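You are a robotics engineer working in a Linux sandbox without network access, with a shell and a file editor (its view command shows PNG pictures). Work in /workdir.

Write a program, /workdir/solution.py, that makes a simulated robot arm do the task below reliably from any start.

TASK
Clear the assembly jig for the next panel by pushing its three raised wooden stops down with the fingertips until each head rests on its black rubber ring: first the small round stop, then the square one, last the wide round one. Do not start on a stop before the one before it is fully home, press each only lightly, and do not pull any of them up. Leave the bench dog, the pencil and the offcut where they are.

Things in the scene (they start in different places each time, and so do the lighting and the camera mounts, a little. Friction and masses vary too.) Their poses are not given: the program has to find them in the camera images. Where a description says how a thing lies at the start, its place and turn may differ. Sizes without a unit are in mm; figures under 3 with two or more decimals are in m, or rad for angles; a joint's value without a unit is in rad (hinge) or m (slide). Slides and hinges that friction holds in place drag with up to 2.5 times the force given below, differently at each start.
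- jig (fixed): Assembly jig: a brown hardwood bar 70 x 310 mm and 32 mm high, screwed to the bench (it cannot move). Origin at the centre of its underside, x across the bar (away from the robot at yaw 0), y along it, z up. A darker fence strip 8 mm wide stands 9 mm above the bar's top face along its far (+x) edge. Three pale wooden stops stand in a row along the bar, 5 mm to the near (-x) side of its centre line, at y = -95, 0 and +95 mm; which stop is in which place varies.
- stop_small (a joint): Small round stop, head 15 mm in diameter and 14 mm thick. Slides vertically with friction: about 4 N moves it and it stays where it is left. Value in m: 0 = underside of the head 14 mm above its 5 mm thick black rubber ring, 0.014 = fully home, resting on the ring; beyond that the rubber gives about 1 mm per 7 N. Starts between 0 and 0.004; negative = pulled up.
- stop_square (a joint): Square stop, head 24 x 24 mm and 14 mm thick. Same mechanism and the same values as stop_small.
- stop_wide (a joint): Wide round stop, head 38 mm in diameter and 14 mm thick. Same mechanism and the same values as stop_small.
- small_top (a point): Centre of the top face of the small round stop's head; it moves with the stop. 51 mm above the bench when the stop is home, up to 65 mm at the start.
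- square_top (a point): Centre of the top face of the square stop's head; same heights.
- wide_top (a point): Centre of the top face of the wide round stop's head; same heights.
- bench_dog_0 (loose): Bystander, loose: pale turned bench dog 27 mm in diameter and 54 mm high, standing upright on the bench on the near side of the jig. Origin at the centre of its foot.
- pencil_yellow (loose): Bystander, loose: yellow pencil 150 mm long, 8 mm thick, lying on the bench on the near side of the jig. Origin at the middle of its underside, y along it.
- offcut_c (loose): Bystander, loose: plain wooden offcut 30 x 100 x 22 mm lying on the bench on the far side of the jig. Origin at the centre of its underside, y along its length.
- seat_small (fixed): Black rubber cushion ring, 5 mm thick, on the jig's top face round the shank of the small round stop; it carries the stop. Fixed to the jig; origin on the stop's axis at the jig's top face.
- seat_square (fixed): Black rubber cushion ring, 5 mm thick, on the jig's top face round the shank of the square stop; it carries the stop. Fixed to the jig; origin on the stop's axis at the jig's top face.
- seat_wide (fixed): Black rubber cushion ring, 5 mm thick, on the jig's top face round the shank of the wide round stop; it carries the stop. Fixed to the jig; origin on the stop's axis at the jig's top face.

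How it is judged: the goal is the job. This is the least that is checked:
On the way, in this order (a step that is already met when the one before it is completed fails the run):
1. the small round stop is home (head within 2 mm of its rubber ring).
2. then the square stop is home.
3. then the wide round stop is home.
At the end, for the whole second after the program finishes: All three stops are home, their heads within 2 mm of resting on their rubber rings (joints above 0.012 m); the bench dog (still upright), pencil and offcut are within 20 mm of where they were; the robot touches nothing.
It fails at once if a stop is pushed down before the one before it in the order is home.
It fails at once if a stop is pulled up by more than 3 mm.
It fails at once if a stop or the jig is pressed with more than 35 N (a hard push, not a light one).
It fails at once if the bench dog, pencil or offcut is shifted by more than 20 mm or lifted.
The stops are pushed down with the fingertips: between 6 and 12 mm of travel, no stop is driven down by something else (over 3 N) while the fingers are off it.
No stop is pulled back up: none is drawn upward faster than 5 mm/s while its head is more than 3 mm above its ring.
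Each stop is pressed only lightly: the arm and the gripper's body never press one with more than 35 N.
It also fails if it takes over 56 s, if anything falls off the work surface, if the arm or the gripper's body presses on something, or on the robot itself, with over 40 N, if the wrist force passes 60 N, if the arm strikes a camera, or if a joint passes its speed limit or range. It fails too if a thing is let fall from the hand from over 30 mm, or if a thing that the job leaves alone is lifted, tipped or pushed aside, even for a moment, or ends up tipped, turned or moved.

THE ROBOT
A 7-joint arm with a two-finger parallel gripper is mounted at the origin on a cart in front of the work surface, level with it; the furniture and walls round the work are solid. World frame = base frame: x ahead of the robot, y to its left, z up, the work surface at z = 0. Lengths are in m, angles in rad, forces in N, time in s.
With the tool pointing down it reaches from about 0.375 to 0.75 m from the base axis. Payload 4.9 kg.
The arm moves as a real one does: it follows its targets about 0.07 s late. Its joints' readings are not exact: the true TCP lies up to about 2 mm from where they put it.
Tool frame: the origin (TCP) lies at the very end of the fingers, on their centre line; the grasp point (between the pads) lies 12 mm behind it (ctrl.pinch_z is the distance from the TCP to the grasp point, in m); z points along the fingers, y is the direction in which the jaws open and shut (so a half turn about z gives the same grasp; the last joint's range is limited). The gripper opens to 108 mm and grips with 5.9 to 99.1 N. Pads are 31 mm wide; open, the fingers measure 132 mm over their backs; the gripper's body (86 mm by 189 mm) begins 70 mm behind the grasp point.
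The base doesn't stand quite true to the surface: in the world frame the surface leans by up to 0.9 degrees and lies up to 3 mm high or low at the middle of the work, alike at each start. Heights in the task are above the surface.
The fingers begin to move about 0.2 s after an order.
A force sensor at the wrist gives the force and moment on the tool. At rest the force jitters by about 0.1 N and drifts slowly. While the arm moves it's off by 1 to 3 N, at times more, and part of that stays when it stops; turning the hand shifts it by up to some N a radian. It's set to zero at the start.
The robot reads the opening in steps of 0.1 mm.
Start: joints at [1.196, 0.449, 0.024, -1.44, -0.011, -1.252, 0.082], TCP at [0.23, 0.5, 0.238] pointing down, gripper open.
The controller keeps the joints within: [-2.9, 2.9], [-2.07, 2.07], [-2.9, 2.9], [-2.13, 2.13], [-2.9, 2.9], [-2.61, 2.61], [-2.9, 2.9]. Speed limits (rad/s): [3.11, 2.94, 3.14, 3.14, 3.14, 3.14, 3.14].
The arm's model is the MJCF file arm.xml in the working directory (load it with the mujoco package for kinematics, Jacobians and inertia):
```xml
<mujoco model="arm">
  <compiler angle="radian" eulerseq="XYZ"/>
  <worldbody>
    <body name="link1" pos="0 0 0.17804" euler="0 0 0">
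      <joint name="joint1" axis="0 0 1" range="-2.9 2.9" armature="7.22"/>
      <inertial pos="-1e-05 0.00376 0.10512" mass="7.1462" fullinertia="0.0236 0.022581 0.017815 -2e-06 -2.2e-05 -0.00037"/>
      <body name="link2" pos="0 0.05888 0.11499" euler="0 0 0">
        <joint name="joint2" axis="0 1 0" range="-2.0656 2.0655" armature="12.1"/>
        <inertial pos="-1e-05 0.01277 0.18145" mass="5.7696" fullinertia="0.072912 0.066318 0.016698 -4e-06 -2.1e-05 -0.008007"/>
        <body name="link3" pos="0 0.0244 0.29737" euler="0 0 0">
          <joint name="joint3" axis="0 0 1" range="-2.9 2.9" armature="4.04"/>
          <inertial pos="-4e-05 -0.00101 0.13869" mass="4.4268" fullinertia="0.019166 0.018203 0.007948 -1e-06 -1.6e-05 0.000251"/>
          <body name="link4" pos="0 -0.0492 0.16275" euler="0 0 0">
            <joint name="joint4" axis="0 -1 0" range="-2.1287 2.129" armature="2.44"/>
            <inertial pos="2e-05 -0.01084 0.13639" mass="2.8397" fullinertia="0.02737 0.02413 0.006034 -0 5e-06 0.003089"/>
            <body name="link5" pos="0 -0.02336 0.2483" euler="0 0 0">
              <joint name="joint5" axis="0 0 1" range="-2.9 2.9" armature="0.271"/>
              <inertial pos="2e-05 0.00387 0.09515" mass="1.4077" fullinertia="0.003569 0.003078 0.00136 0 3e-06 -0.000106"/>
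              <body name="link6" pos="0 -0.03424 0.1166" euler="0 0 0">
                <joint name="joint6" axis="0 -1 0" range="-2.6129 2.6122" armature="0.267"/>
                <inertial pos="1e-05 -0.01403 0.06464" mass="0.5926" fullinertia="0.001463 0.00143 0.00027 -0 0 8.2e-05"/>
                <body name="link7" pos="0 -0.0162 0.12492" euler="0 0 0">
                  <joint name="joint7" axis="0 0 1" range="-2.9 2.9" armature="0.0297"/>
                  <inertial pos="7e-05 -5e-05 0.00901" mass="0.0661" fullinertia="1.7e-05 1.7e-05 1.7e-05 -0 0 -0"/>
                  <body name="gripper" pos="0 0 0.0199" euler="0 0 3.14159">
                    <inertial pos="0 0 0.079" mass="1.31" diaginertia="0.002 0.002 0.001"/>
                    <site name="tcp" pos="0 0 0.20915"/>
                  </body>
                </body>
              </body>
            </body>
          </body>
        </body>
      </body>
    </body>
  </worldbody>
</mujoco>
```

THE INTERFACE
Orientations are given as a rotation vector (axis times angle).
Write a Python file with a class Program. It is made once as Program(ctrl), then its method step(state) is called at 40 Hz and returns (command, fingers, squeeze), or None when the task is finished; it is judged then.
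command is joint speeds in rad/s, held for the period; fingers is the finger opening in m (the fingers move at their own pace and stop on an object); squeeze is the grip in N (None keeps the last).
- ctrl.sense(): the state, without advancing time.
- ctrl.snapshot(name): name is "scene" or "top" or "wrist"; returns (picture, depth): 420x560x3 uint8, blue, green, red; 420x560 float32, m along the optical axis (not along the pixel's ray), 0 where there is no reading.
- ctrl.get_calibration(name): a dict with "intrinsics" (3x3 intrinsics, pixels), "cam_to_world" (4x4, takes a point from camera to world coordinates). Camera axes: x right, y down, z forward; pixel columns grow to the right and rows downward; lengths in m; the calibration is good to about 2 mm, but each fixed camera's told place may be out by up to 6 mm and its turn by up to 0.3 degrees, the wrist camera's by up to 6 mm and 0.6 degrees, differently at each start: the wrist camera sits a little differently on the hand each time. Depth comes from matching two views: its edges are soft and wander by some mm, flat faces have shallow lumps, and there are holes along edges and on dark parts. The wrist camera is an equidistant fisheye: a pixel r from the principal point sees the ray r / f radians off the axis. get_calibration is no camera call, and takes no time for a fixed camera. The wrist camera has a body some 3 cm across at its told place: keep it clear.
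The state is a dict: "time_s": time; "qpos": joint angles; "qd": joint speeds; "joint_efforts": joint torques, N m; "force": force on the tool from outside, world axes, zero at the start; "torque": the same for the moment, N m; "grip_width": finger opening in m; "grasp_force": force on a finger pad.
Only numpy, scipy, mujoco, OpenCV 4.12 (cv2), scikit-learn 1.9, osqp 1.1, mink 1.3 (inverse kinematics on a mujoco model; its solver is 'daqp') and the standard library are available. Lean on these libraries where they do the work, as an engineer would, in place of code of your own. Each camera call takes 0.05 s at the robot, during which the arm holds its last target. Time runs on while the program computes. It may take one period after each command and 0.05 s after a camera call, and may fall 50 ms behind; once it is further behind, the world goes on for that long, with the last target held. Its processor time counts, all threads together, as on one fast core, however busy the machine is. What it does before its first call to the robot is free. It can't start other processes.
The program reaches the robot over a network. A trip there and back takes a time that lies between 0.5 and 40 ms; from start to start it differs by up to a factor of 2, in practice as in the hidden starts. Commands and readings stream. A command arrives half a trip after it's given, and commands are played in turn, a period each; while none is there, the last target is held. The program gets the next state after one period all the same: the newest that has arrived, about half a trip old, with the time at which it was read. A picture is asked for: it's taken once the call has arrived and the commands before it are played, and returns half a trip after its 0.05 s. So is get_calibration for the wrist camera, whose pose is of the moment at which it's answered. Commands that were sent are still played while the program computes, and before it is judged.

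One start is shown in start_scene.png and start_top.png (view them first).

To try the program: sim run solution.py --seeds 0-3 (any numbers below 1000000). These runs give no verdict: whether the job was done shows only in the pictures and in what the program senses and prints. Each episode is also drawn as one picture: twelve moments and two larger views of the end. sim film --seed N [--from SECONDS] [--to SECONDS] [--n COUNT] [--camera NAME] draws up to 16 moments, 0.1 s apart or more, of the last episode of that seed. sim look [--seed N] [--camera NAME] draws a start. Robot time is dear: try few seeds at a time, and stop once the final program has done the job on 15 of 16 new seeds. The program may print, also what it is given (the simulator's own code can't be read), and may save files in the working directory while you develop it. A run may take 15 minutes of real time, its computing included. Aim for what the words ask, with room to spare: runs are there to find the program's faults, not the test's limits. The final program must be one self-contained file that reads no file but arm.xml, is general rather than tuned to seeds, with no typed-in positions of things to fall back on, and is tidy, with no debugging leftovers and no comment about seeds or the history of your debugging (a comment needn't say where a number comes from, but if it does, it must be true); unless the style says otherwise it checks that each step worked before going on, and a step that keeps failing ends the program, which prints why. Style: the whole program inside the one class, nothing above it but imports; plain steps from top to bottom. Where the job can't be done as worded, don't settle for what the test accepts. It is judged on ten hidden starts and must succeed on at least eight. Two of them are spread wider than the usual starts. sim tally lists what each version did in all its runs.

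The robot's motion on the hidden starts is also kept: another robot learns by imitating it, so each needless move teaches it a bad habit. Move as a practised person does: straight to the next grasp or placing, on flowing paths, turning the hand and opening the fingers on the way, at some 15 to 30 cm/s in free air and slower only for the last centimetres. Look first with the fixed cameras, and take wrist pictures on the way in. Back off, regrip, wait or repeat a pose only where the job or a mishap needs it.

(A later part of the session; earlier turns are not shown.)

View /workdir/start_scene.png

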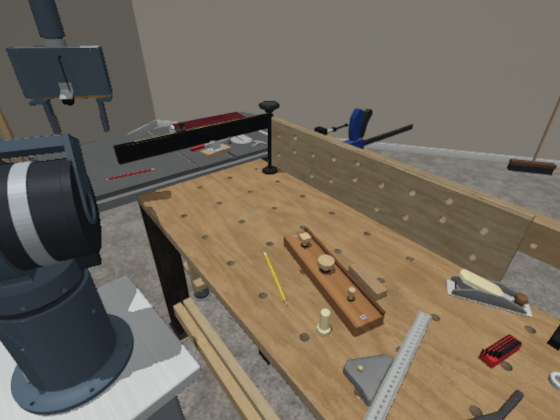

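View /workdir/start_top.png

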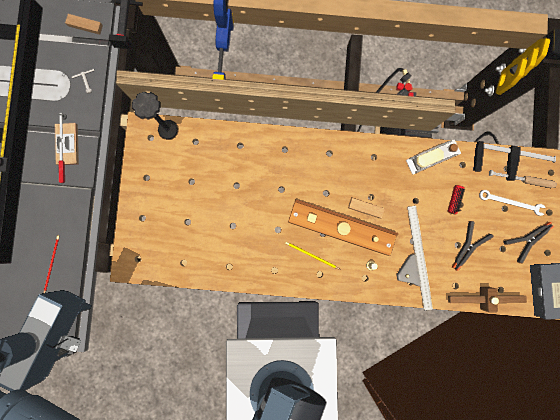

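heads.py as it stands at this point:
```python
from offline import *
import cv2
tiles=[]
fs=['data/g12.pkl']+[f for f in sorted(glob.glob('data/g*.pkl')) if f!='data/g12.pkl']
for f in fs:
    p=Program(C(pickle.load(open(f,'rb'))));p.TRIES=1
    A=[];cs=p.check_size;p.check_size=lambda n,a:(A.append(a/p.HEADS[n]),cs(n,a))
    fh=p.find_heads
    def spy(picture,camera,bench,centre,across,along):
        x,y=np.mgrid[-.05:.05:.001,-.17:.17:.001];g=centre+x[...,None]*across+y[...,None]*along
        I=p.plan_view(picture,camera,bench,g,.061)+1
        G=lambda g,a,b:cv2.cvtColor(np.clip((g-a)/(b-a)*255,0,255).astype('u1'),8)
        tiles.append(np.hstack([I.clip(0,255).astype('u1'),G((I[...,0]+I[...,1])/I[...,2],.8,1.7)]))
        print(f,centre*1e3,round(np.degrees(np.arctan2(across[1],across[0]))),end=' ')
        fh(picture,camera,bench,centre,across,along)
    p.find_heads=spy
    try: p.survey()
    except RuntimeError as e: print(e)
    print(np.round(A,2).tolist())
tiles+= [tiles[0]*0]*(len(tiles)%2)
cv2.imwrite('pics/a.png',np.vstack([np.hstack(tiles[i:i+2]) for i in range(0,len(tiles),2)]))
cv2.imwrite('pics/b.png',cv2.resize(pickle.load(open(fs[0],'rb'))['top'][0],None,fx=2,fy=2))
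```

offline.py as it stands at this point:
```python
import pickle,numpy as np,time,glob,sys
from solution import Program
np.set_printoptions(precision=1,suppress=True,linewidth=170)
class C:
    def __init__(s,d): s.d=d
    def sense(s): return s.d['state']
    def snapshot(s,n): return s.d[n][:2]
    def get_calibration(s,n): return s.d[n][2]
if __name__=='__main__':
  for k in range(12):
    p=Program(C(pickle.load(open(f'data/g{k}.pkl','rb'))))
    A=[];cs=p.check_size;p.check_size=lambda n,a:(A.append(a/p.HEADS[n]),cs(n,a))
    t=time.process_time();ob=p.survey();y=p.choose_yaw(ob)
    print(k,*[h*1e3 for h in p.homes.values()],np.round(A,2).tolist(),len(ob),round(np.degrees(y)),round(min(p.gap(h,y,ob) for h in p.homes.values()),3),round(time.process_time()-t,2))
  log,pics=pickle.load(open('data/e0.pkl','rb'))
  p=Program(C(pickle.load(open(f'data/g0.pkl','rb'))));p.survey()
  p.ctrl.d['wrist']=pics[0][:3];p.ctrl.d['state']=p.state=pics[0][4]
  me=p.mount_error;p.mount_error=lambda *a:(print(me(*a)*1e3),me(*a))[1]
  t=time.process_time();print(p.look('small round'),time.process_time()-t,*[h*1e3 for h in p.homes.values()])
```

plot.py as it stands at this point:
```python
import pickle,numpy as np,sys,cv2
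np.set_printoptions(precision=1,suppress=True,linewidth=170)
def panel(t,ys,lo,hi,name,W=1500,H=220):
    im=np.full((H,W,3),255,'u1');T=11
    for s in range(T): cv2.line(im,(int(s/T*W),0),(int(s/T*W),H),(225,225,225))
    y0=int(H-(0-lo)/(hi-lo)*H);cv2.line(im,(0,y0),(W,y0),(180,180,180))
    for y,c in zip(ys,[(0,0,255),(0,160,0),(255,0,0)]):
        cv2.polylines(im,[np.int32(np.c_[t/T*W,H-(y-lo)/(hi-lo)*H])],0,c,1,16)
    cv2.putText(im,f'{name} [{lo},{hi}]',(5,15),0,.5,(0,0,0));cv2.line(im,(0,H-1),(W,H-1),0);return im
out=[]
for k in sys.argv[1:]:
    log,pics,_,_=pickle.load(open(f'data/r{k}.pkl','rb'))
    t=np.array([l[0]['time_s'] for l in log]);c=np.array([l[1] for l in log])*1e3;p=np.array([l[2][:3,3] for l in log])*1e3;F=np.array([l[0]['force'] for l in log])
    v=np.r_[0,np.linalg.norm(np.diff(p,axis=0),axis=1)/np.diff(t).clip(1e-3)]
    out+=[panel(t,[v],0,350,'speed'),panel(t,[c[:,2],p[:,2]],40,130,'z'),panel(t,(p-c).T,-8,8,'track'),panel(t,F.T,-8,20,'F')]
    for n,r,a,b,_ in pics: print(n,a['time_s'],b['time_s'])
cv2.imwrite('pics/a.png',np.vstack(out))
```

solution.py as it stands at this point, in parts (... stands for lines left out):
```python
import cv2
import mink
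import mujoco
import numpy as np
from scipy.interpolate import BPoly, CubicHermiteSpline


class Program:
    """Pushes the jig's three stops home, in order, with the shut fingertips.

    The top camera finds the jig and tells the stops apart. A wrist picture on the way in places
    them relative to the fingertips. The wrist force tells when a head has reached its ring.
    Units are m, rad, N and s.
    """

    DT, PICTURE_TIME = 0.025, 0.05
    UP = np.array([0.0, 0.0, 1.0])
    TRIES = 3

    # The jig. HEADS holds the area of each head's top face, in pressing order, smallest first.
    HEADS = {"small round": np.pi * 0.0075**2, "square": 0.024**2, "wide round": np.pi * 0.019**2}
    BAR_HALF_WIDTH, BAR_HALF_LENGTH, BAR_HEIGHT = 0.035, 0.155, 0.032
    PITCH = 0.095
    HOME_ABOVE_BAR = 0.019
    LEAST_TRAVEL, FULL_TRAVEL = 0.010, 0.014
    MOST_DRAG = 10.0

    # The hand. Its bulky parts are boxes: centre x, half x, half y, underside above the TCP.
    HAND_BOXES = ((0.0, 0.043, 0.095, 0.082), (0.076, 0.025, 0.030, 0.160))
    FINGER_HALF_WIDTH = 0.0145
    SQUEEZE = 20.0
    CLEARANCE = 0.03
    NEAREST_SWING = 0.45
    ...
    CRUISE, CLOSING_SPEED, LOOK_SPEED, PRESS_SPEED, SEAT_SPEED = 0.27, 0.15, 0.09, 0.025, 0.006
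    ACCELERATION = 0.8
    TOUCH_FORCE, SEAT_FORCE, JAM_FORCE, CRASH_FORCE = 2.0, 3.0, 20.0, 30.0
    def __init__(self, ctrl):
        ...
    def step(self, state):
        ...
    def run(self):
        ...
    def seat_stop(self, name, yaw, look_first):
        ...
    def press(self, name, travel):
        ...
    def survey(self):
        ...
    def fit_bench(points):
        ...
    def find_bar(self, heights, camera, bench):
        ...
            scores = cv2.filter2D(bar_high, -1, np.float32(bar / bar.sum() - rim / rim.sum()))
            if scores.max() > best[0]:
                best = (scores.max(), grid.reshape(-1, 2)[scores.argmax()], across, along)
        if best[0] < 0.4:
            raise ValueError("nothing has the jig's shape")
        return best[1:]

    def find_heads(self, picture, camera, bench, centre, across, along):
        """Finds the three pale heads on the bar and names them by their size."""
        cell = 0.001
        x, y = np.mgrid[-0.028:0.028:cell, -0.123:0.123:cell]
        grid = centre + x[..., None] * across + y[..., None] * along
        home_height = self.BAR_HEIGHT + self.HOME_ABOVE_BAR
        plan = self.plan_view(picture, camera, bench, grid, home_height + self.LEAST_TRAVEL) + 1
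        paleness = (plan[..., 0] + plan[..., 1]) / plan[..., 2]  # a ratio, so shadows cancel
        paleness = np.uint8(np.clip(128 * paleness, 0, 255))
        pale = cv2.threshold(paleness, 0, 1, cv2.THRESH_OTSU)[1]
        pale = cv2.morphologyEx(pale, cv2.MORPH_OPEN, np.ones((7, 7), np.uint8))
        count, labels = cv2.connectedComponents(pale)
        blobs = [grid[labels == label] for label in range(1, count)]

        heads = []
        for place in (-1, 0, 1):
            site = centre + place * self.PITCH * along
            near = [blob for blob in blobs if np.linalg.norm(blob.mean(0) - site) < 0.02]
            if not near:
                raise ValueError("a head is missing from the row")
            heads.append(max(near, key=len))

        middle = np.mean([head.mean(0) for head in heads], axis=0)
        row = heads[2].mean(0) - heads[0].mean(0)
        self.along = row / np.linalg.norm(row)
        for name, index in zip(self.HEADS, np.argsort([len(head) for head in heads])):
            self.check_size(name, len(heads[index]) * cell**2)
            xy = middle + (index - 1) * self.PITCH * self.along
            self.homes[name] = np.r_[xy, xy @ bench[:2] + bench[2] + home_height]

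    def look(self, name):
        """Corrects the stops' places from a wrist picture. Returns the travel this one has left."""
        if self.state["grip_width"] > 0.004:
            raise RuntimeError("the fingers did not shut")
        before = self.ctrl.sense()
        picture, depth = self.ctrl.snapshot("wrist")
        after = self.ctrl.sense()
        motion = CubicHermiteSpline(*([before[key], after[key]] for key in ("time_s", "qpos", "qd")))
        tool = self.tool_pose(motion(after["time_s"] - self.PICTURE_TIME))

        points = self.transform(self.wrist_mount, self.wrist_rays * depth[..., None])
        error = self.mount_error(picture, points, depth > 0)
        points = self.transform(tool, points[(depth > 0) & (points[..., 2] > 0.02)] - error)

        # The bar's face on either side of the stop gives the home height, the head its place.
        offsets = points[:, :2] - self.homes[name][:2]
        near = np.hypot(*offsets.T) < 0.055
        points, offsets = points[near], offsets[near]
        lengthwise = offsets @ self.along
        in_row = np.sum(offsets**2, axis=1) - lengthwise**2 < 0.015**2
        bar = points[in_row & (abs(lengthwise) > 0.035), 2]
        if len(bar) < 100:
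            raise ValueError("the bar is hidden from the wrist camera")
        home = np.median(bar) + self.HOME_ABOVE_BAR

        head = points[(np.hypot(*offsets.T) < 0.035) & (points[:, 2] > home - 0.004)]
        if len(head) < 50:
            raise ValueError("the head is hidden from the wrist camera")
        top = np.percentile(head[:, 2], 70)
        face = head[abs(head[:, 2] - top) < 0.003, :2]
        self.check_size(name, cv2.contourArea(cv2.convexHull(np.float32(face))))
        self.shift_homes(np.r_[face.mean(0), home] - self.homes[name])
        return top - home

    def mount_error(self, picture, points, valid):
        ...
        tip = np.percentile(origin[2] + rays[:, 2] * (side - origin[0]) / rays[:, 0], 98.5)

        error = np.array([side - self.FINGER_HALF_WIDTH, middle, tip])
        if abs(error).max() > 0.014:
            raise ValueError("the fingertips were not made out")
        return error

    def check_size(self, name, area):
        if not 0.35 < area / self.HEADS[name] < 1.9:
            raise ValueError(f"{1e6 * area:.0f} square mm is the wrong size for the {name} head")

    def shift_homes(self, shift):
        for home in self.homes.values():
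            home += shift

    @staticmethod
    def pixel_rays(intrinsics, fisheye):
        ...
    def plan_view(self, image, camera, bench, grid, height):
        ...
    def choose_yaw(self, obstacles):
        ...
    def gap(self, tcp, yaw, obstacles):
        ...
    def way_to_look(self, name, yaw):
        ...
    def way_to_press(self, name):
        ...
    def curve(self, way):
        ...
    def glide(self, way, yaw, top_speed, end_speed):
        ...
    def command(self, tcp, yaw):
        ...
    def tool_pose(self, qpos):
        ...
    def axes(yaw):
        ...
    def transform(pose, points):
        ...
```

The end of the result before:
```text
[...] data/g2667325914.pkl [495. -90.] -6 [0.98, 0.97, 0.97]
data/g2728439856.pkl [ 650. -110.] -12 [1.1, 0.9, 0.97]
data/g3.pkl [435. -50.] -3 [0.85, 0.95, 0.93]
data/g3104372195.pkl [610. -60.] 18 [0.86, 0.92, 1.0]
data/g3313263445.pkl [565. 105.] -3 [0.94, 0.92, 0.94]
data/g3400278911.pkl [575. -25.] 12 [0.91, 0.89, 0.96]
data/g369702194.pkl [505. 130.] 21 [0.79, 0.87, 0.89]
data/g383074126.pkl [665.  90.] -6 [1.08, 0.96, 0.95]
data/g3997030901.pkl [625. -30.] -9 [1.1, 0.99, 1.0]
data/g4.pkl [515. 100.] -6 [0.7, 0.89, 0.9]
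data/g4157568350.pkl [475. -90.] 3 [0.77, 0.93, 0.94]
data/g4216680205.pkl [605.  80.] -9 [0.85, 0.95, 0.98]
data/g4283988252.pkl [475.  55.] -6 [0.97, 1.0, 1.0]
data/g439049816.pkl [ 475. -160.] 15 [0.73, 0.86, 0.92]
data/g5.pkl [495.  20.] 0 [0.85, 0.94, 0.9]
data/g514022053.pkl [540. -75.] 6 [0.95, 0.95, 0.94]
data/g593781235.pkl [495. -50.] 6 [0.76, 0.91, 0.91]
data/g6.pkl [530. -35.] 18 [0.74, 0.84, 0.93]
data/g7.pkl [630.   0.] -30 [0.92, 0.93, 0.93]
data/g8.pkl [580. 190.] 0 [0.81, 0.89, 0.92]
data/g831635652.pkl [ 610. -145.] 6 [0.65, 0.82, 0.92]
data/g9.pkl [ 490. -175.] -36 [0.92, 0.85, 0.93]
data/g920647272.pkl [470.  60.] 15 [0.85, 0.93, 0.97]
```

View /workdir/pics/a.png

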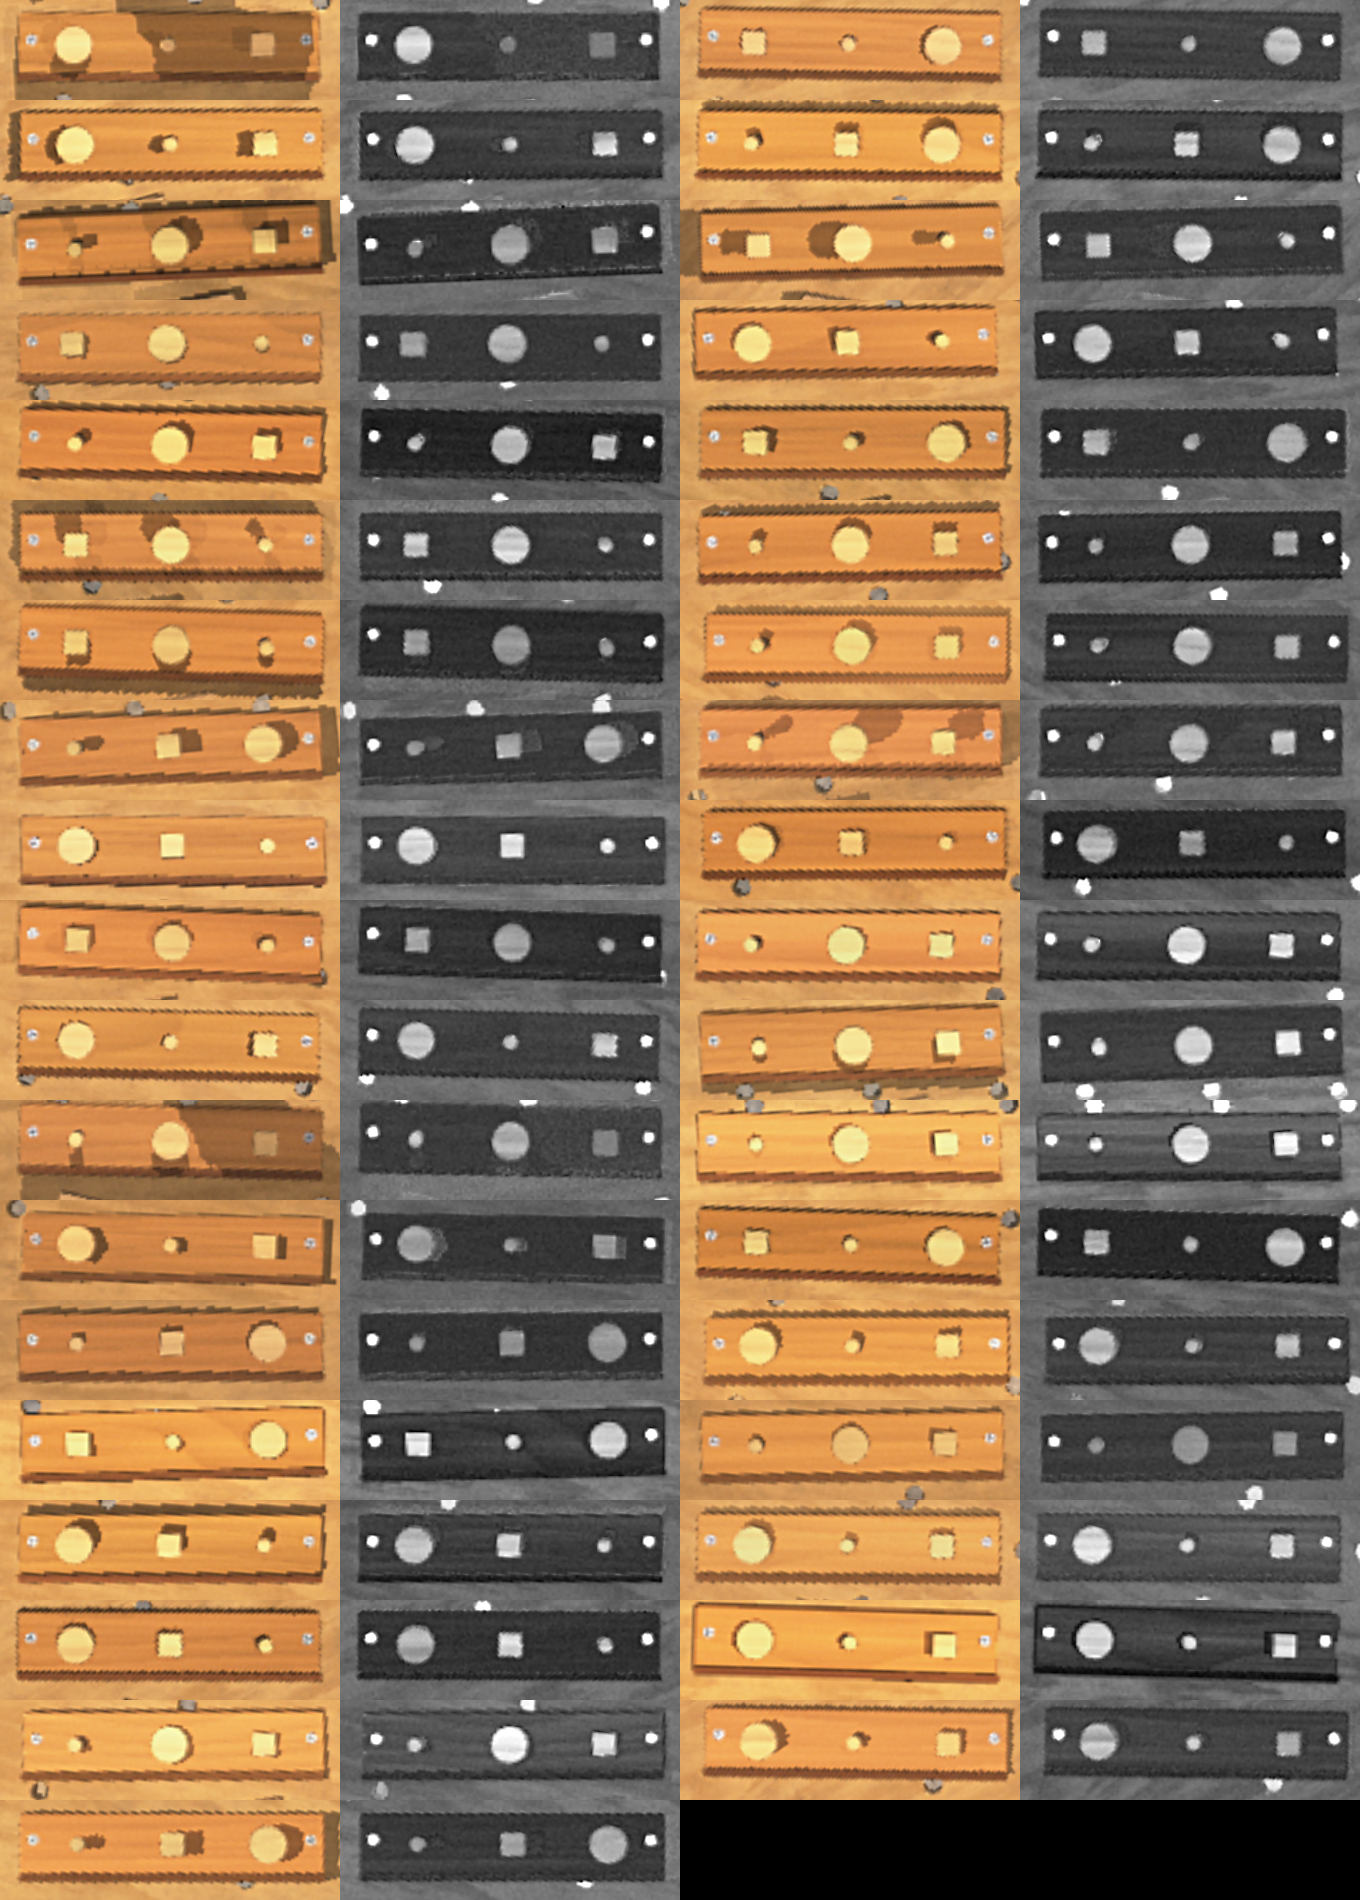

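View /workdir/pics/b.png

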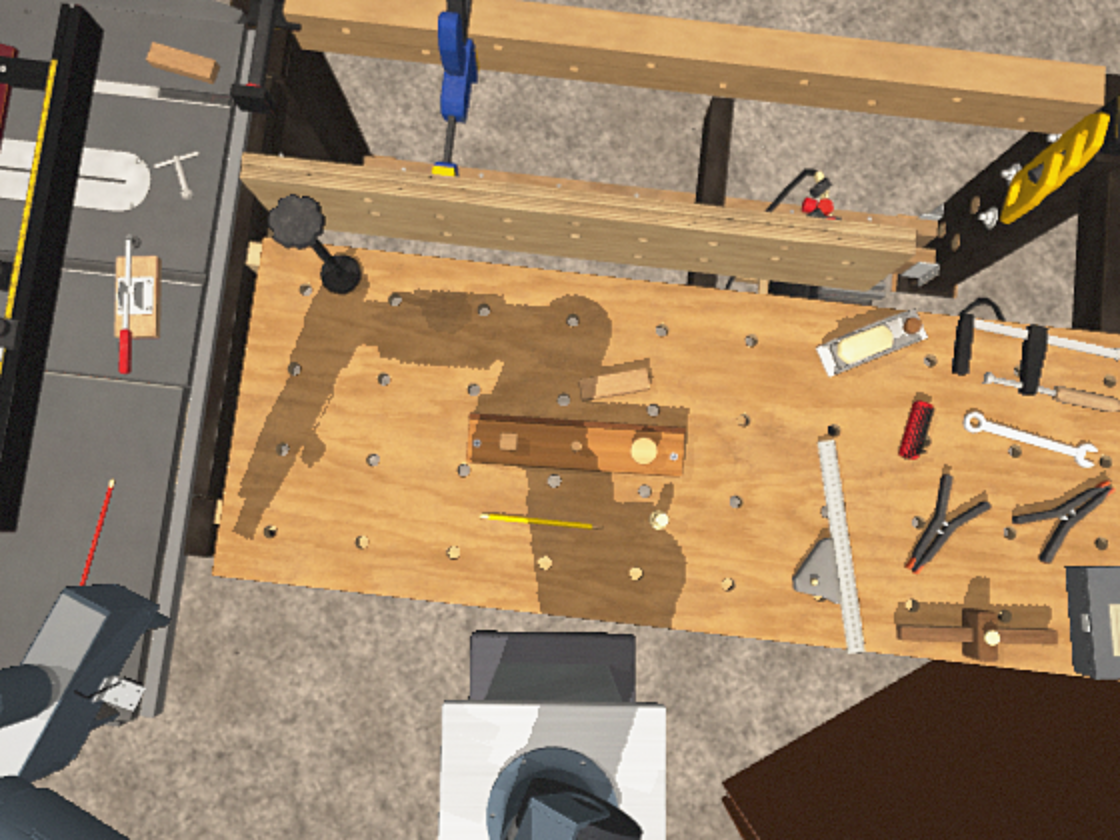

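```bash
cd /workdir; cp solution.py old.py; python - <<'E'
s=open('solution.py').read()
def R(a,b):
    global s
    assert s.count(a)==1,a
    s=s.replace(a,b)
a=s.index("    def find_heads");b=s.index("    def look(")
s=s[:a]+'''    def find_heads(self, picture, camera, bench, centre, across, along):
        """Matches the three pale heads' outlines to the three places on the bar."""
        cell, margin = 0.001, 24
        x, y = cell * np.mgrid[-36:37, -131:132]
        grid = centre + x[..., None] * across + y[..., None] * along
        home_height = self.BAR_HEIGHT + self.HOME_ABOVE_BAR
        plan = self.plan_view(picture, camera, bench, grid, home_height + self.LEAST_TRAVEL) + 1
        paleness = (plan[..., 0] + plan[..., 1]) / plan[..., 2]  # a ratio, little changed by shade
        paleness = np.minimum(paleness, np.percentile(paleness, 94))  # tones down the screw heads

        u, v = cell * np.mgrid[-margin:margin + 1, -margin:margin + 1]
        inner = np.s_[margin:-margin, margin:-margin]
        scores, places = np.zeros((3, 3)), np.zeros((3, 3, 2))
        for head, (width, is_round) in enumerate(self.HEADS.values()):
            outline = (np.hypot(u, v) if is_round else np.maximum(abs(u), abs(v))) < width / 2
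            match = cv2.matchTemplate(paleness, np.float32(outline), cv2.TM_CCOEFF_NORMED)
            for site in range(3):
                near = abs(y[inner] - (site - 1) * self.PITCH) < 0.012
                scores[head, site] = match[near].max()
                places[head, site] = grid[inner][near][match[near].argmax()]
        heads, sites = linear_sum_assignment(scores, maximize=True)
        if scores[heads, sites].min() < 0.4:
            raise ValueError("a head is missing from the row")

        row = places[heads, sites][np.argsort(sites)]
        self.along = (row[2] - row[0]) / np.linalg.norm(row[2] - row[0])
        for name, site in zip(self.HEADS, sites):
            xy = row.mean(0) + (site - 1) * self.PITCH * self.along
            self.homes[name] = np.r_[xy, xy @ bench[:2] + bench[2] + home_height]

'''+s[b:]
R("CubicHermiteSpline\n\n","CubicHermiteSpline\nfrom scipy.optimize import linear_sum_assignment\n\n")
a=s.index("    # The jig. HEADS");b=s.index("    BAR_HALF_WIDTH, BAR")
s=s[:a]+'''    # The jig. HEADS holds each head's width and whether it is round, in pressing order.
    HEADS = {"small round": (0.015, True), "square": (0.024, False), "wide round": (0.038, True)}
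'''+s[b:]
a=s.index("    def check_size");b=s.index("    def shift_homes")
s=s[:a]+s[b:]
R("""        self.check_size(name, cv2.contourArea(cv2.convexHull(np.float32(face))))
""","""        width = np.sqrt(12 * face.var(0).mean())  # of a square that is spread as widely
        if not 0.5 < width / self.HEADS[name][0] < 1.25:
            raise ValueError(f"the head looks {1000 * width:.0f} mm wide")
""")
open('solution.py','w').write(s)
E
cat > heads2.py <<'E'
from offline import *
import solution,old,cv2,copy
from scipy.optimize import linear_sum_assignment as lsa
S=[]
def spy(s,maximize): S.append(s.copy());return lsa(s,maximize=True)
solution.linear_sum_assignment=spy
import itertools
def margin(s):
    v=sorted(s[range(3),list(p)].sum() for p in itertools.permutations(range(3)));return v[-1]-v[-2]
rng=np.random.default_rng(0);W=[]
for f in sorted(glob.glob('data/g*.pkl')):
    d=pickle.load(open(f,'rb'));p=Program(C(d));p.survey();H=np.array(list(p.homes.values()));s=S[-1]
    o=old.Program(C(d));o.TRIES=0 if f=='data/g12.pkl' else 1
    try:o.survey();df=abs(np.array(list(o.homes.values()))-H).max()*1e3
    except RuntimeError: df=-1
    print(f[5:].ljust(16),s[lsa(s,maximize=True)].round(2).tolist(),'margin %.2f vs old %.1f'%(margin(s),df))
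    K,T=d['top'][2]['intrinsics'],d['top'][2]['cam_to_world']
    for _ in range(5):
        c=K@p.transform(np.linalg.inv(T),H[rng.integers(3)]);c=c[:2]/c[2]+rng.normal(0,3,2);a=rng.uniform(0,6.28)
        v,u=np.mgrid[:420,:560];m=(u-c[0])*np.cos(a)+(v-c[1])*np.sin(a)>0
        im=d['top'][0].astype('f');im[m]*=rng.uniform(.4,.6)*np.array([rng.uniform(.9,1.1),1,rng.uniform(.97,1.08)]);im+=rng.normal(0,2,im.shape)
        e=dict(d);e['top']=(im.clip(0,255).astype('u1'),)+d['top'][1:];q=Program(C(e));q.TRIES=1
        try:q.survey();W.append([abs(np.array(list(q.homes.values()))-H).max()*1e3,S[-1][lsa(S[-1],maximize=True)].min(),margin(S[-1])])
        except RuntimeError: W.append([999,S[-1][lsa(S[-1],maximize=True)].min(),0])
W=np.array(W);np.set_printoptions(precision=2);print('shadow test err/minscore/margin',len(W),np.sort(W[:,0])[-8:],np.sort(W[:,1])[:8],np.sort(W[:,2])[:8])
d=pickle.load(open('data/g0.pkl','rb'))
import solution
for k in range(10):
    log,pics,m,r=pickle.load(open(f'data/r{k}.pkl','rb'))
    for j,name in ([(1,'small round')]+([(2,'square'),(3,'wide round')] if k==9 else [])):
        dd=dict(d);dd['top']=pics[0][1]+(pics[0][4],);p=Program(C(dd));p.survey();p.wrist_mount,p.wrist_rays=m,r
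        it=iter(pics[j][2:4]);p.ctrl.sense=lambda:next(it);p.ctrl.snapshot=lambda n:pics[j][1];p.state=pics[j][2]
        w=p.HEADS[name][0];p.HEADS={**p.HEADS,name:(1,True)}
        try:p.look(name)
        except ValueError as e: print(k,name,e)
E
python heads2.py
```

```text
g0.pkl           [0.92, 0.95, 0.95] margin 0.66 vs old 0.4
g1.pkl           [0.92, 0.95, 0.96] margin 0.68 vs old 0.4
g10.pkl          [0.88, 0.96, 0.95] margin 0.68 vs old 0.3
g1095146756.pkl  [0.88, 0.89, 0.95] margin 0.56 vs old 0.3
g11.pkl          [0.91, 0.96, 0.96] margin 0.70 vs old 0.4
g12.pkl          [0.88, 0.92, 0.96] margin 0.65 vs old -1.0
g1422855621.pkl  [0.94, 0.94, 0.96] margin 0.65 vs old 0.4
g162905313.pkl   [0.91, 0.95, 0.96] margin 0.67 vs old 0.4
g2.pkl           [0.89, 0.95, 0.95] margin 0.63 vs old 0.4
g2278246621.pkl  [0.91, 0.92, 0.95] margin 0.60 vs old 0.6
g2302060522.pkl  [0.93, 0.96, 0.96] margin 0.70 vs old 0.5
g2319475184.pkl  [0.93, 0.96, 0.96] margin 0.70 vs old 0.2
g2353813747.pkl  [0.88, 0.93, 0.96] margin 0.63 vs old 0.3
g2584867425.pkl  [0.88, 0.95, 0.95] margin 0.66 vs old 0.9
g2667325914.pkl  [0.89, 0.94, 0.95] margin 0.64 vs old 0.5
g2728439856.pkl  [0.87, 0.95, 0.95] margin 0.66 vs old 0.9
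g3.pkl           [0.95, 0.97, 0.95] margin 0.69 vs old 0.5
g3104372195.pkl  [0.94, 0.94, 0.95] margin 0.67 vs old 0.5
g3313263445.pkl  [0.92, 0.95, 0.96] margin 0.69 vs old 0.6
g3400278911.pkl  [0.86, 0.95, 0.96] margin 0.70 vs old 0.3
g369702194.pkl   [0.94, 0.95, 0.95] margin 0.64 vs old 0.3
g383074126.pkl   [0.92, 0.95, 0.96] margin 0.65 vs old 0.3
g3997030901.pkl  [0.89, 0.92, 0.96] margin 0.66 vs old 0.4
g4.pkl           [0.82, 0.93, 0.93] margin 0.68 vs old 0.5
g4157568350.pkl  [0.88, 0.93, 0.93] margin 0.56 vs old 0.2
g4216680205.pkl  [0.95, 0.95, 0.96] margin 0.68 vs old 0.2
g4283988252.pkl  [0.93, 0.94, 0.96] margin 0.65 vs old 0.1
g439049816.pkl   [0.89, 0.95, 0.95] margin 0.69 vs old 0.4
g5.pkl           [0.93, 0.95, 0.95] margin 0.66 vs old 0.5
g514022053.pkl   [0.93, 0.96, 0.96] margin 0.69 vs old 0.4
g593781235.pkl   [0.91, 0.95, 0.95] margin 0.66 vs old 0.4
g6.pkl           [0.91, 0.94, 0.96] margin 0.72 vs old 0.4
g7.pkl           [0.94, 0.95, 0.96] margin 0.69 vs old 0.4
g8.pkl           [0.89, 0.94, 0.95] margin 0.67 vs old 0.2
g831635652.pkl   [0.89, 0.94, 0.95] margin 0.70 vs old 0.3
g9.pkl           [0.93, 0.95, 0.95] margin 0.70 vs old 0.3
g920647272.pkl   [0.92, 0.95, 0.96] margin 0.68 vs old 0.3
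shadow test err/minscore/margin 185 [0.83 0.84 0.86 0.86 0.89 1.04 1.17 1.17] [0.74 0.77 0.78 0.79 0.8  0.8  0.8  0.8 ] [0.49 0.51 0.53 0.54 0.54 0.55 0.55 0.57]
0 small round the head looks 11 mm wide
1 small round the head looks 11 mm wide
2 small round the head looks 11 mm wide
3 small round the head looks 11 mm wide
4 small round the head looks 12 mm wide
5 small round the head looks 11 mm wide
6 small round the head looks 11 mm wide
7 small round the head looks 11 mm wide
8 small round the head looks 11 mm wide
9 small round the head looks 12 mm wide
9 square the head looks 22 mm wide
9 wide round the head looks 31 mm wide
```

```bash
cd /workdir; sim run solution.py --seeds 106; sim run solution.py --seeds 300-307
```

```text
seed 106: ran (10.85 s, 0.1 s of it while the program computed)
  peaks (forces smoothed over 0.04 s; joint_speed as a share of its limit): {'wrist_N': 16.1, 'joint_speed': 0.19}
  printed:
    The small round stop is home after 13.0 mm, at 9.2 N.
    The square stop is home after 12.3 mm, at 14.9 N.
    The wide round stop is home after 11.5 mm, at 8.3 N.
    All three stops are home.
seed 106 drawn, picture: /workdir/pics/film_57_106.png
1 run
seed 300: ran (11.12 s, 0.1 s of it while the program computed)
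  peaks (forces smoothed over 0.04 s; joint_speed as a share of its limit): {'wrist_N': 15.97, 'joint_speed': 0.19}
  printed:
    The small round stop is home after 14.2 mm, at 13.2 N.
    The square stop is home after 14.5 mm, at 9.2 N.
    The wide round stop is home after 12.7 mm, at 12.1 N.
    All three stops are home.
seed 301: ran (10.77 s, 0.1 s of it while the program computed)
  peaks (forces smoothed over 0.04 s; joint_speed as a share of its limit): {'wrist_N': 16.32, 'joint_speed': 0.2}
  printed:
    The small round stop is home after 12.5 mm, at 10.9 N.
    The square stop is home after 13.4 mm, at 11.0 N.
    The wide round stop is home after 13.8 mm, at 15.7 N.
    All three stops are home.
seed 302: ran (9.92 s, 0.09 s of it while the program computed)
  peaks (forces smoothed over 0.04 s; joint_speed as a share of its limit): {'wrist_N': 14.76, 'joint_speed': 0.16}
  printed:
    The small round stop is home after 10.7 mm, at 14.3 N.
    The square stop is home after 12.0 mm, at 13.4 N.
    The wide round stop is home after 12.8 mm, at 9.5 N.
    All three stops are home.
seed 303: ran (10.6 s, 0.1 s of it while the program computed)
  peaks (forces smoothed over 0.04 s; joint_speed as a share of its limit): {'wrist_N': 13.61, 'joint_speed': 0.18}
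  printed:
    The small round stop is home after 10.5 mm, at 11.7 N.
    The square stop is home after 13.7 mm, at 11.1 N.
    The wide round stop is home after 14.6 mm, at 11.4 N.
    All three stops are home.
seed 304: ran (10.22 s, 0.09 s of it while the program computed)
  peaks (forces smoothed over 0.04 s; joint_speed as a share of its limit): {'wrist_N': 18.12, 'joint_speed': 0.19}
  printed:
    The small round stop is home after 13.7 mm, at 17.0 N.
    The square stop is home after 11.9 mm, at 13.6 N.
    The wide round stop is home after 13.9 mm, at 7.9 N.
    All three stops are home.
seed 305: ran (10.09 s, 0.09 s of it while the program computed)
  peaks (forces smoothed over 0.04 s; joint_speed as a share of its limit): {'wrist_N': 13.59, 'joint_speed': 0.16}
  printed:
    The small round stop is home after 11.5 mm, at 9.7 N.
    The square stop is home after 13.7 mm, at 12.1 N.
    The wide round stop is home after 11.9 mm, at 11.8 N.
    All three stops are home.
seed 306: ran (11.42 s, 0.09 s of it while the program computed)
  peaks (forces smoothed over 0.04 s; joint_speed as a share of its limit): {'wrist_N': 17.31, 'joint_speed': 0.19}
  printed:
    The small round stop is home after 13.5 mm, at 14.0 N.
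    The square stop is home after 13.7 mm, at 13.0 N.
    The wide round stop is home after 13.7 mm, at 15.5 N.
    All three stops are home.
seed 307: ran (10.87 s, 0.09 s of it while the program computed)
  peaks (forces smoothed over 0.04 s; joint_speed as a share of its limit): {'wrist_N': 13.67, 'joint_speed': 0.19}
  printed:
    The small round stop is home after 11.7 mm, at 8.2 N.
    The square stop is home after 11.2 mm, at 12.7 N.
    The wide round stop is home after 13.6 mm, at 9.6 N.
    All three stops are home.
seed 300 drawn, picture: /workdir/pics/film_65_300.png
seed 301 drawn, picture: /workdir/pics/film_65_301.png
seed 302 drawn, picture: /workdir/pics/film_65_302.png
seed 303 drawn, picture: /workdir/pics/film_65_303.png
seed 304 drawn, picture: /workdir/pics/film_65_304.png
seed 305 drawn, picture: /workdir/pics/film_65_305.png
seed 306 drawn, picture: /workdir/pics/film_65_306.png
seed 307 drawn, picture: /workdir/pics/film_65_307.png
8 run
```

```bash
cd /workdir; sim run solution.py --seeds 308-315; sim tally solution.py; python - <<'E'
import cv2,glob,numpy as np
t=[]
for s in range(300,316):
    f=glob.glob(f'/workdir/pics/film_*_{s}.png')
    if f: im=cv2.imread(f[0]);t.append(cv2.resize(im[675:],None,fx=.7,fy=.7,interpolation=cv2.INTER_AREA)[:230])
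cv2.imwrite('/workdir/pics/a.png',np.vstack([np.hstack(t[i:i+2]) for i in range(0,len(t)-1,2)]))
E
```

View /workdir/pics/a.png

```text
seed 308: ran (10.57 s, 0.1 s of it while the program computed)
  peaks (forces smoothed over 0.04 s; joint_speed as a share of its limit): {'wrist_N': 14.54, 'joint_speed': 0.2}
  printed:
    The small round stop is home after 11.2 mm, at 8.3 N.
    The square stop is home after 11.5 mm, at 12.6 N.
    The wide round stop is home after 11.5 mm, at 8.7 N.
    All three stops are home.
seed 309: ran (10.3 s, 0.1 s of it while the program computed)
  peaks (forces smoothed over 0.04 s; joint_speed as a share of its limit): {'wrist_N': 17.46, 'joint_speed': 0.19}
  printed:
    The small round stop is home after 13.7 mm, at 15.8 N.
    The square stop is home after 13.6 mm, at 15.5 N.
    The wide round stop is home after 11.6 mm, at 12.0 N.
    All three stops are home.
seed 310: ran (9.65 s, 0.1 s of it while the program computed)
  peaks (forces smoothed over 0.04 s; joint_speed as a share of its limit): {'wrist_N': 15.91, 'joint_speed': 0.17}
  printed:
    The small round stop is home after 14.4 mm, at 12.8 N.
    The square stop is home after 12.9 mm, at 14.0 N.
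    The wide round stop is home after 14.4 mm, at 12.5 N.
    All three stops are home.
seed 311: ran (11.05 s, 0.1 s of it while the program computed)
  peaks (forces smoothed over 0.04 s; joint_speed as a share of its limit): {'wrist_N': 15.83, 'joint_speed': 0.19}
  printed:
    The small round stop is home after 12.3 mm, at 8.9 N.
    The square stop is home after 13.3 mm, at 9.7 N.
    The wide round stop is home after 12.5 mm, at 14.7 N.
    All three stops are home.
seed 312: ran (10.19 s, 0.09 s of it while the program computed)
  peaks (forces smoothed over 0.04 s; joint_speed as a share of its limit): {'wrist_N': 17.53, 'joint_speed': 0.18}
  printed:
    The small round stop is home after 11.2 mm, at 10.2 N.
    The square stop is home after 12.7 mm, at 8.9 N.
    The wide round stop is home after 11.8 mm, at 13.7 N.
    All three stops are home.
seed 313: ran (10.61 s, 0.08 s of it while the program computed)
  peaks (forces smoothed over 0.04 s; joint_speed as a share of its limit): {'wrist_N': 17.06, 'joint_speed': 0.21}
  printed:
    The small round stop is home after 12.2 mm, at 11.6 N.
    The square stop is home after 11.5 mm, at 15.0 N.
    The wide round stop is home after 13.0 mm, at 12.3 N.
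    All three stops are home.
seed 314: ran (10.32 s, 0.09 s of it while the program computed)
  peaks (forces smoothed over 0.04 s; joint_speed as a share of its limit): {'wrist_N': 15.49, 'joint_speed': 0.2}
  printed:
    The small round stop is home after 11.3 mm, at 10.1 N.
    The square stop is home after 11.4 mm, at 13.1 N.
    The wide round stop is home after 13.2 mm, at 10.6 N.
    All three stops are home.
seed 315: ran (10.55 s, 0.1 s of it while the program computed)
  peaks (forces smoothed over 0.04 s; joint_speed as a share of its limit): {'wrist_N': 13.87, 'joint_speed': 0.16}
  printed:
    The small round stop is home after 11.1 mm, at 9.4 N.
    The square stop is home after 13.1 mm, at 13.1 N.
    The wide round stop is home after 11.3 mm, at 11.8 N.
    All three stops are home.
seed 308 drawn, picture: /workdir/pics/film_73_308.png
seed 309 drawn, picture: /workdir/pics/film_73_309.png
seed 310 drawn, picture: /workdir/pics/film_73_310.png
seed 311 drawn, picture: /workdir/pics/film_73_311.png
seed 312 drawn, picture: /workdir/pics/film_73_312.png
seed 313 drawn, picture: /workdir/pics/film_73_313.png
seed 314 drawn, picture: /workdir/pics/film_73_314.png
seed 315 drawn, picture: /workdir/pics/film_73_315.png
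8 run
version 1, grab.py: 13 runs, on seeds 0-11,106; peak wrist force 0 N, highest fall 0 mm, largest shift of a thing to be left alone 0 mm
version 2, explore.py: 1 runs, on seeds 0; peak wrist force 21 N, highest fall 0 mm, largest shift of a thing to be left alone 0 mm
version 3, dev.py: 3 runs, on seeds 0-2; peak wrist force 18 N, highest fall 0 mm, largest shift of a thing to be left alone 0 mm
version 4, dev.py: 6 runs, on seeds 3-8; peak wrist force 18 N, highest fall 0 mm, largest shift of a thing to be left alone 0 mm
version 5, fault.py: 1 runs, on seeds 9; peak wrist force 23 N, highest fall 0 mm, largest shift of a thing to be left alone 0 mm
version 6, solution.py: 8 runs, on seeds 100-107; peak wrist force 18 N, highest fall 0 mm, largest shift of a thing to be left alone 0 mm
version 7, grab.py: 24 runs, on seeds 200-223; peak wrist force 0 N, highest fall 0 mm, largest shift of a thing to be left alone 0 mm
version 8, solution.py as it stands: 17 runs, on seeds 106,300-315; peak wrist force 18 N, highest fall 0 mm, largest shift of a thing to be left alone 0 mm
```

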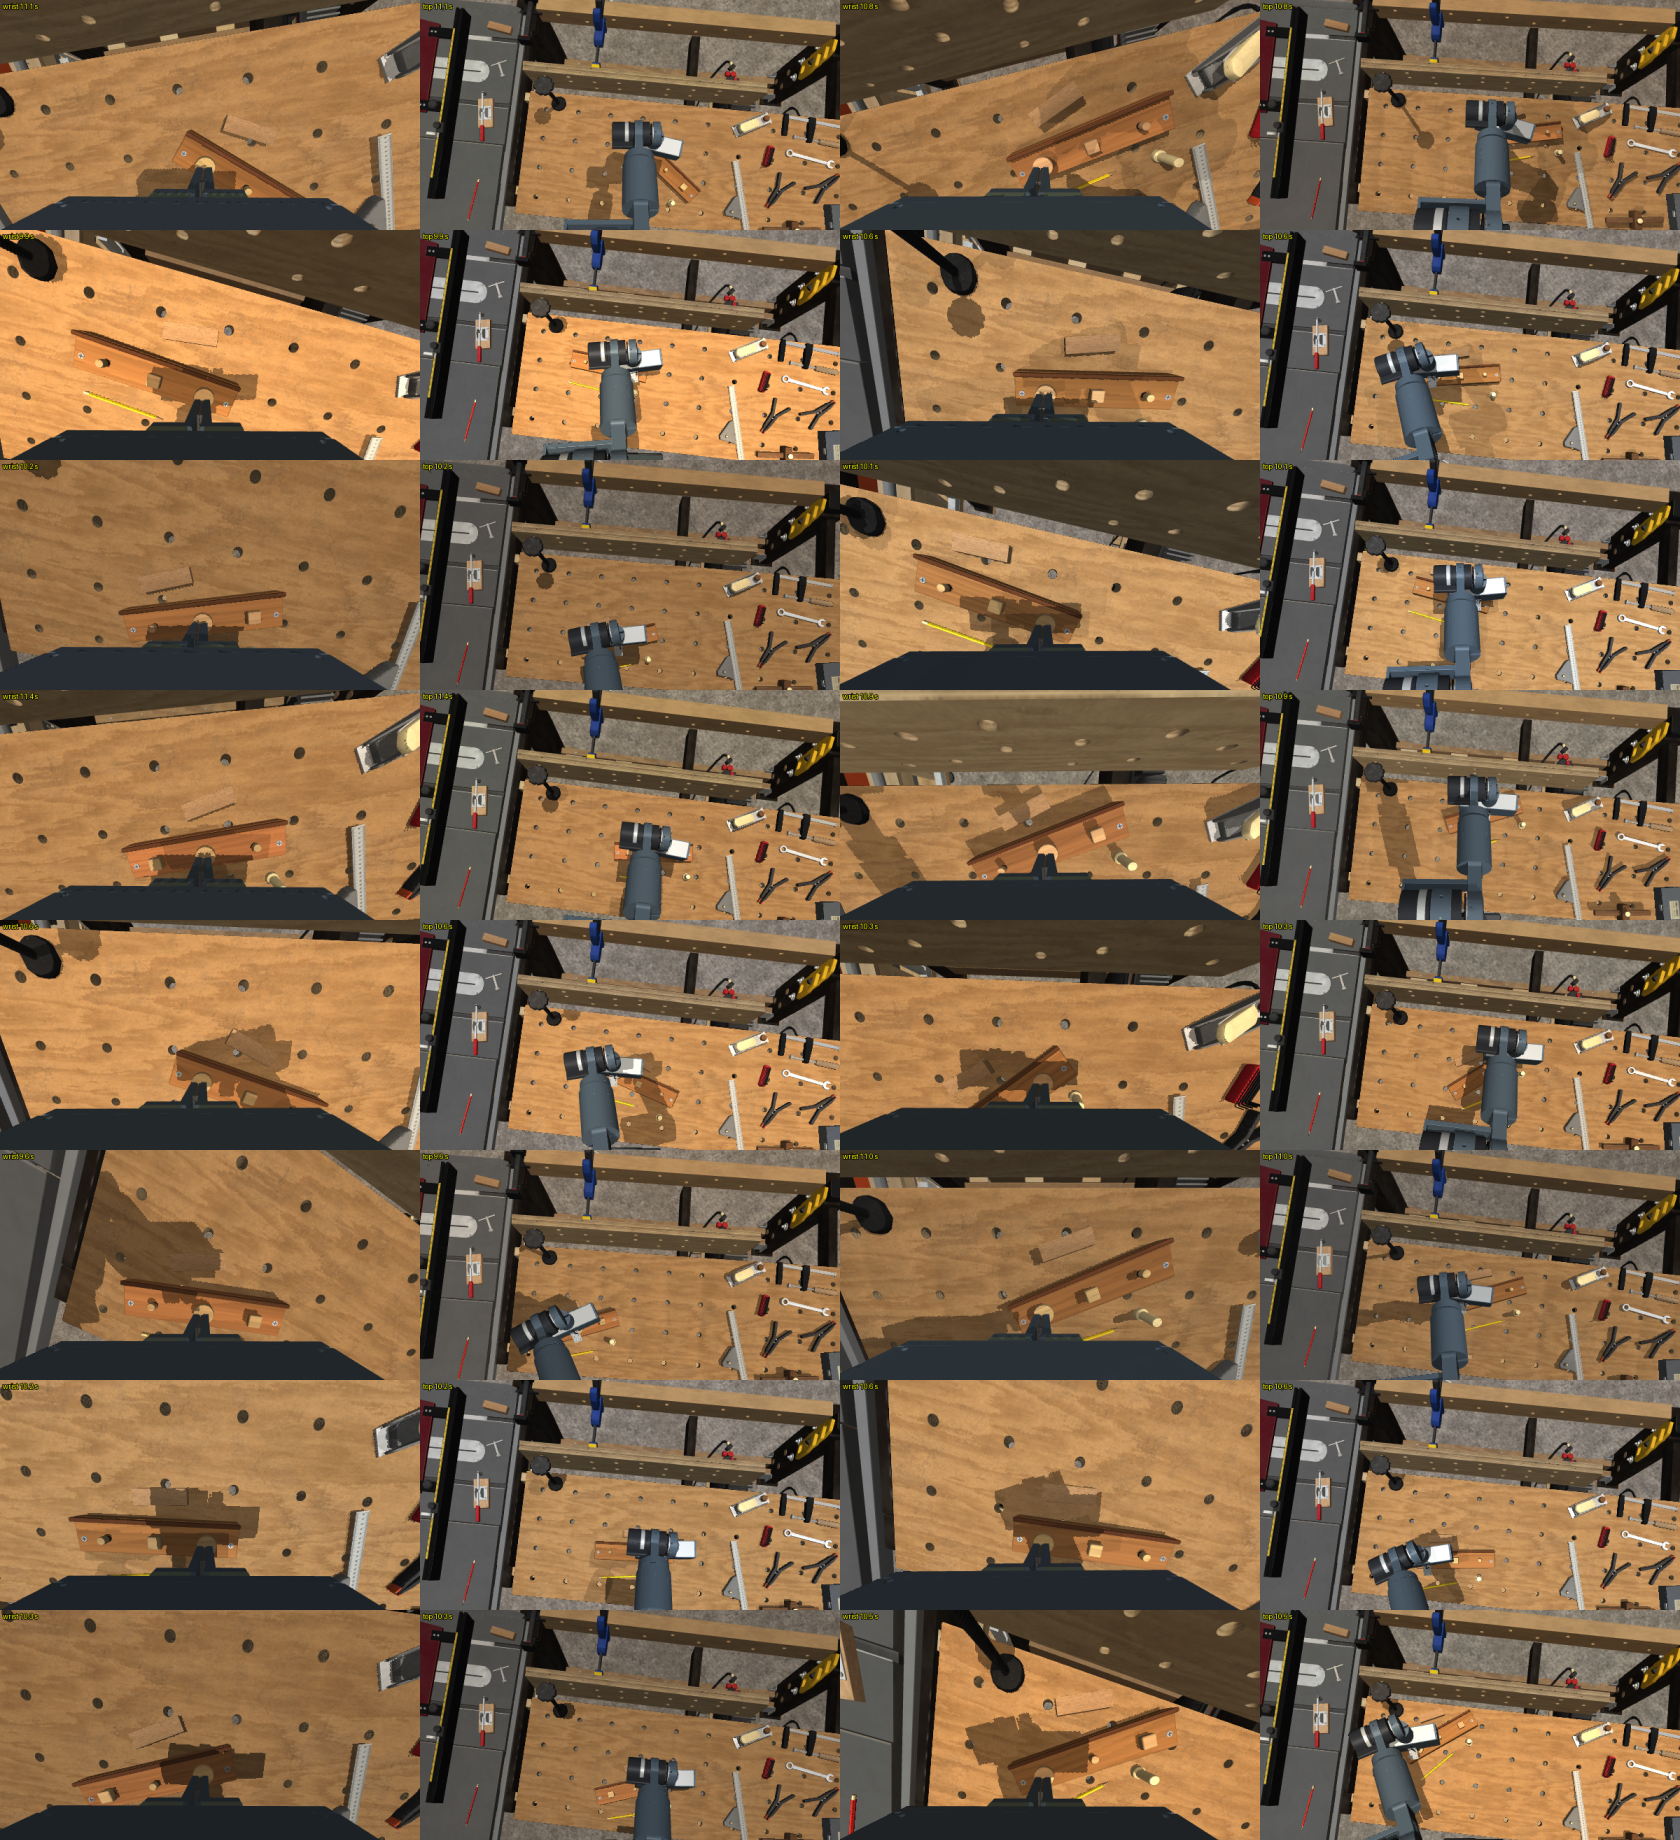

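```bash
cd /workdir; cat > corner.py <<'E'
from offline import *
d=pickle.load(open('data/g0.pkl','rb'));p=Program(C(d));ob=p.survey()
ys=np.arange(.20,.40,.03);print('stop y',ys.round(2).tolist())
for x in np.arange(.60,.73,.02):
    r=[]
    for y in ys:
        al=p.axes(np.radians(-20))[1]
        for i,n in enumerate(p.HEADS): p.homes[n]=np.r_[np.array([x,y])-i*.095*al,.053]
        if np.hypot(x,y)>.75: r.append('   out  ');continue
        try: yaw=p.choose_yaw(ob);r.append('%4.0f/%3.0f'%(np.degrees(yaw),1e3*min(p.gap(h,yaw,ob) for h in p.homes.values())))
        except RuntimeError: r.append('   NONE ')
    print('%.2f'%x,*r)
E
python corner.py; mkdir -p /tmp/scratch; mv data corner.py dev.py devtail.py explore.py ext.py fault.py faulttail.py fing.py grab.py heads.py heads2.py offline.py old.py plot.py timing.py v?.py vis.py /tmp/scratch; rm -rf __pycache__; ls; sim tally solution.py | tail -1
```

```text
stop y [0.2, 0.23, 0.26, 0.29, 0.32, 0.35, 0.38]
0.60   11/ 80   14/ 59   17/ 50   19/ 40   22/ 37   25/ 46   27/ 60
0.62   11/ 67   13/ 43   16/ 31   49/ 34   41/ 36   29/ 34   26/ 41
0.64   10/ 57    8/ 33   66/ 33   58/ 27   46/ 23  -52/ 24  -64/ 31
0.66   10/ 52   78/ 31   70/ 21   58/ 13   45/ 10  -52/ 11    out  
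0.68  -35/ 31   87/ 27   80/ 10   62/  2    out      out      out  
0.70  -81/ 28   97/ 17    4/  2    out      out      out      out  
0.72   19/ 16    out      out      out      out      out      out  
arm.xml
pics
solution.py
start_scene.png
start_top.png
version 8, solution.py as it stands: 17 runs, on seeds 106,300-315; peak wrist force 18 N, highest fall 0 mm, largest shift of a thing to be left alone 0 mm
```

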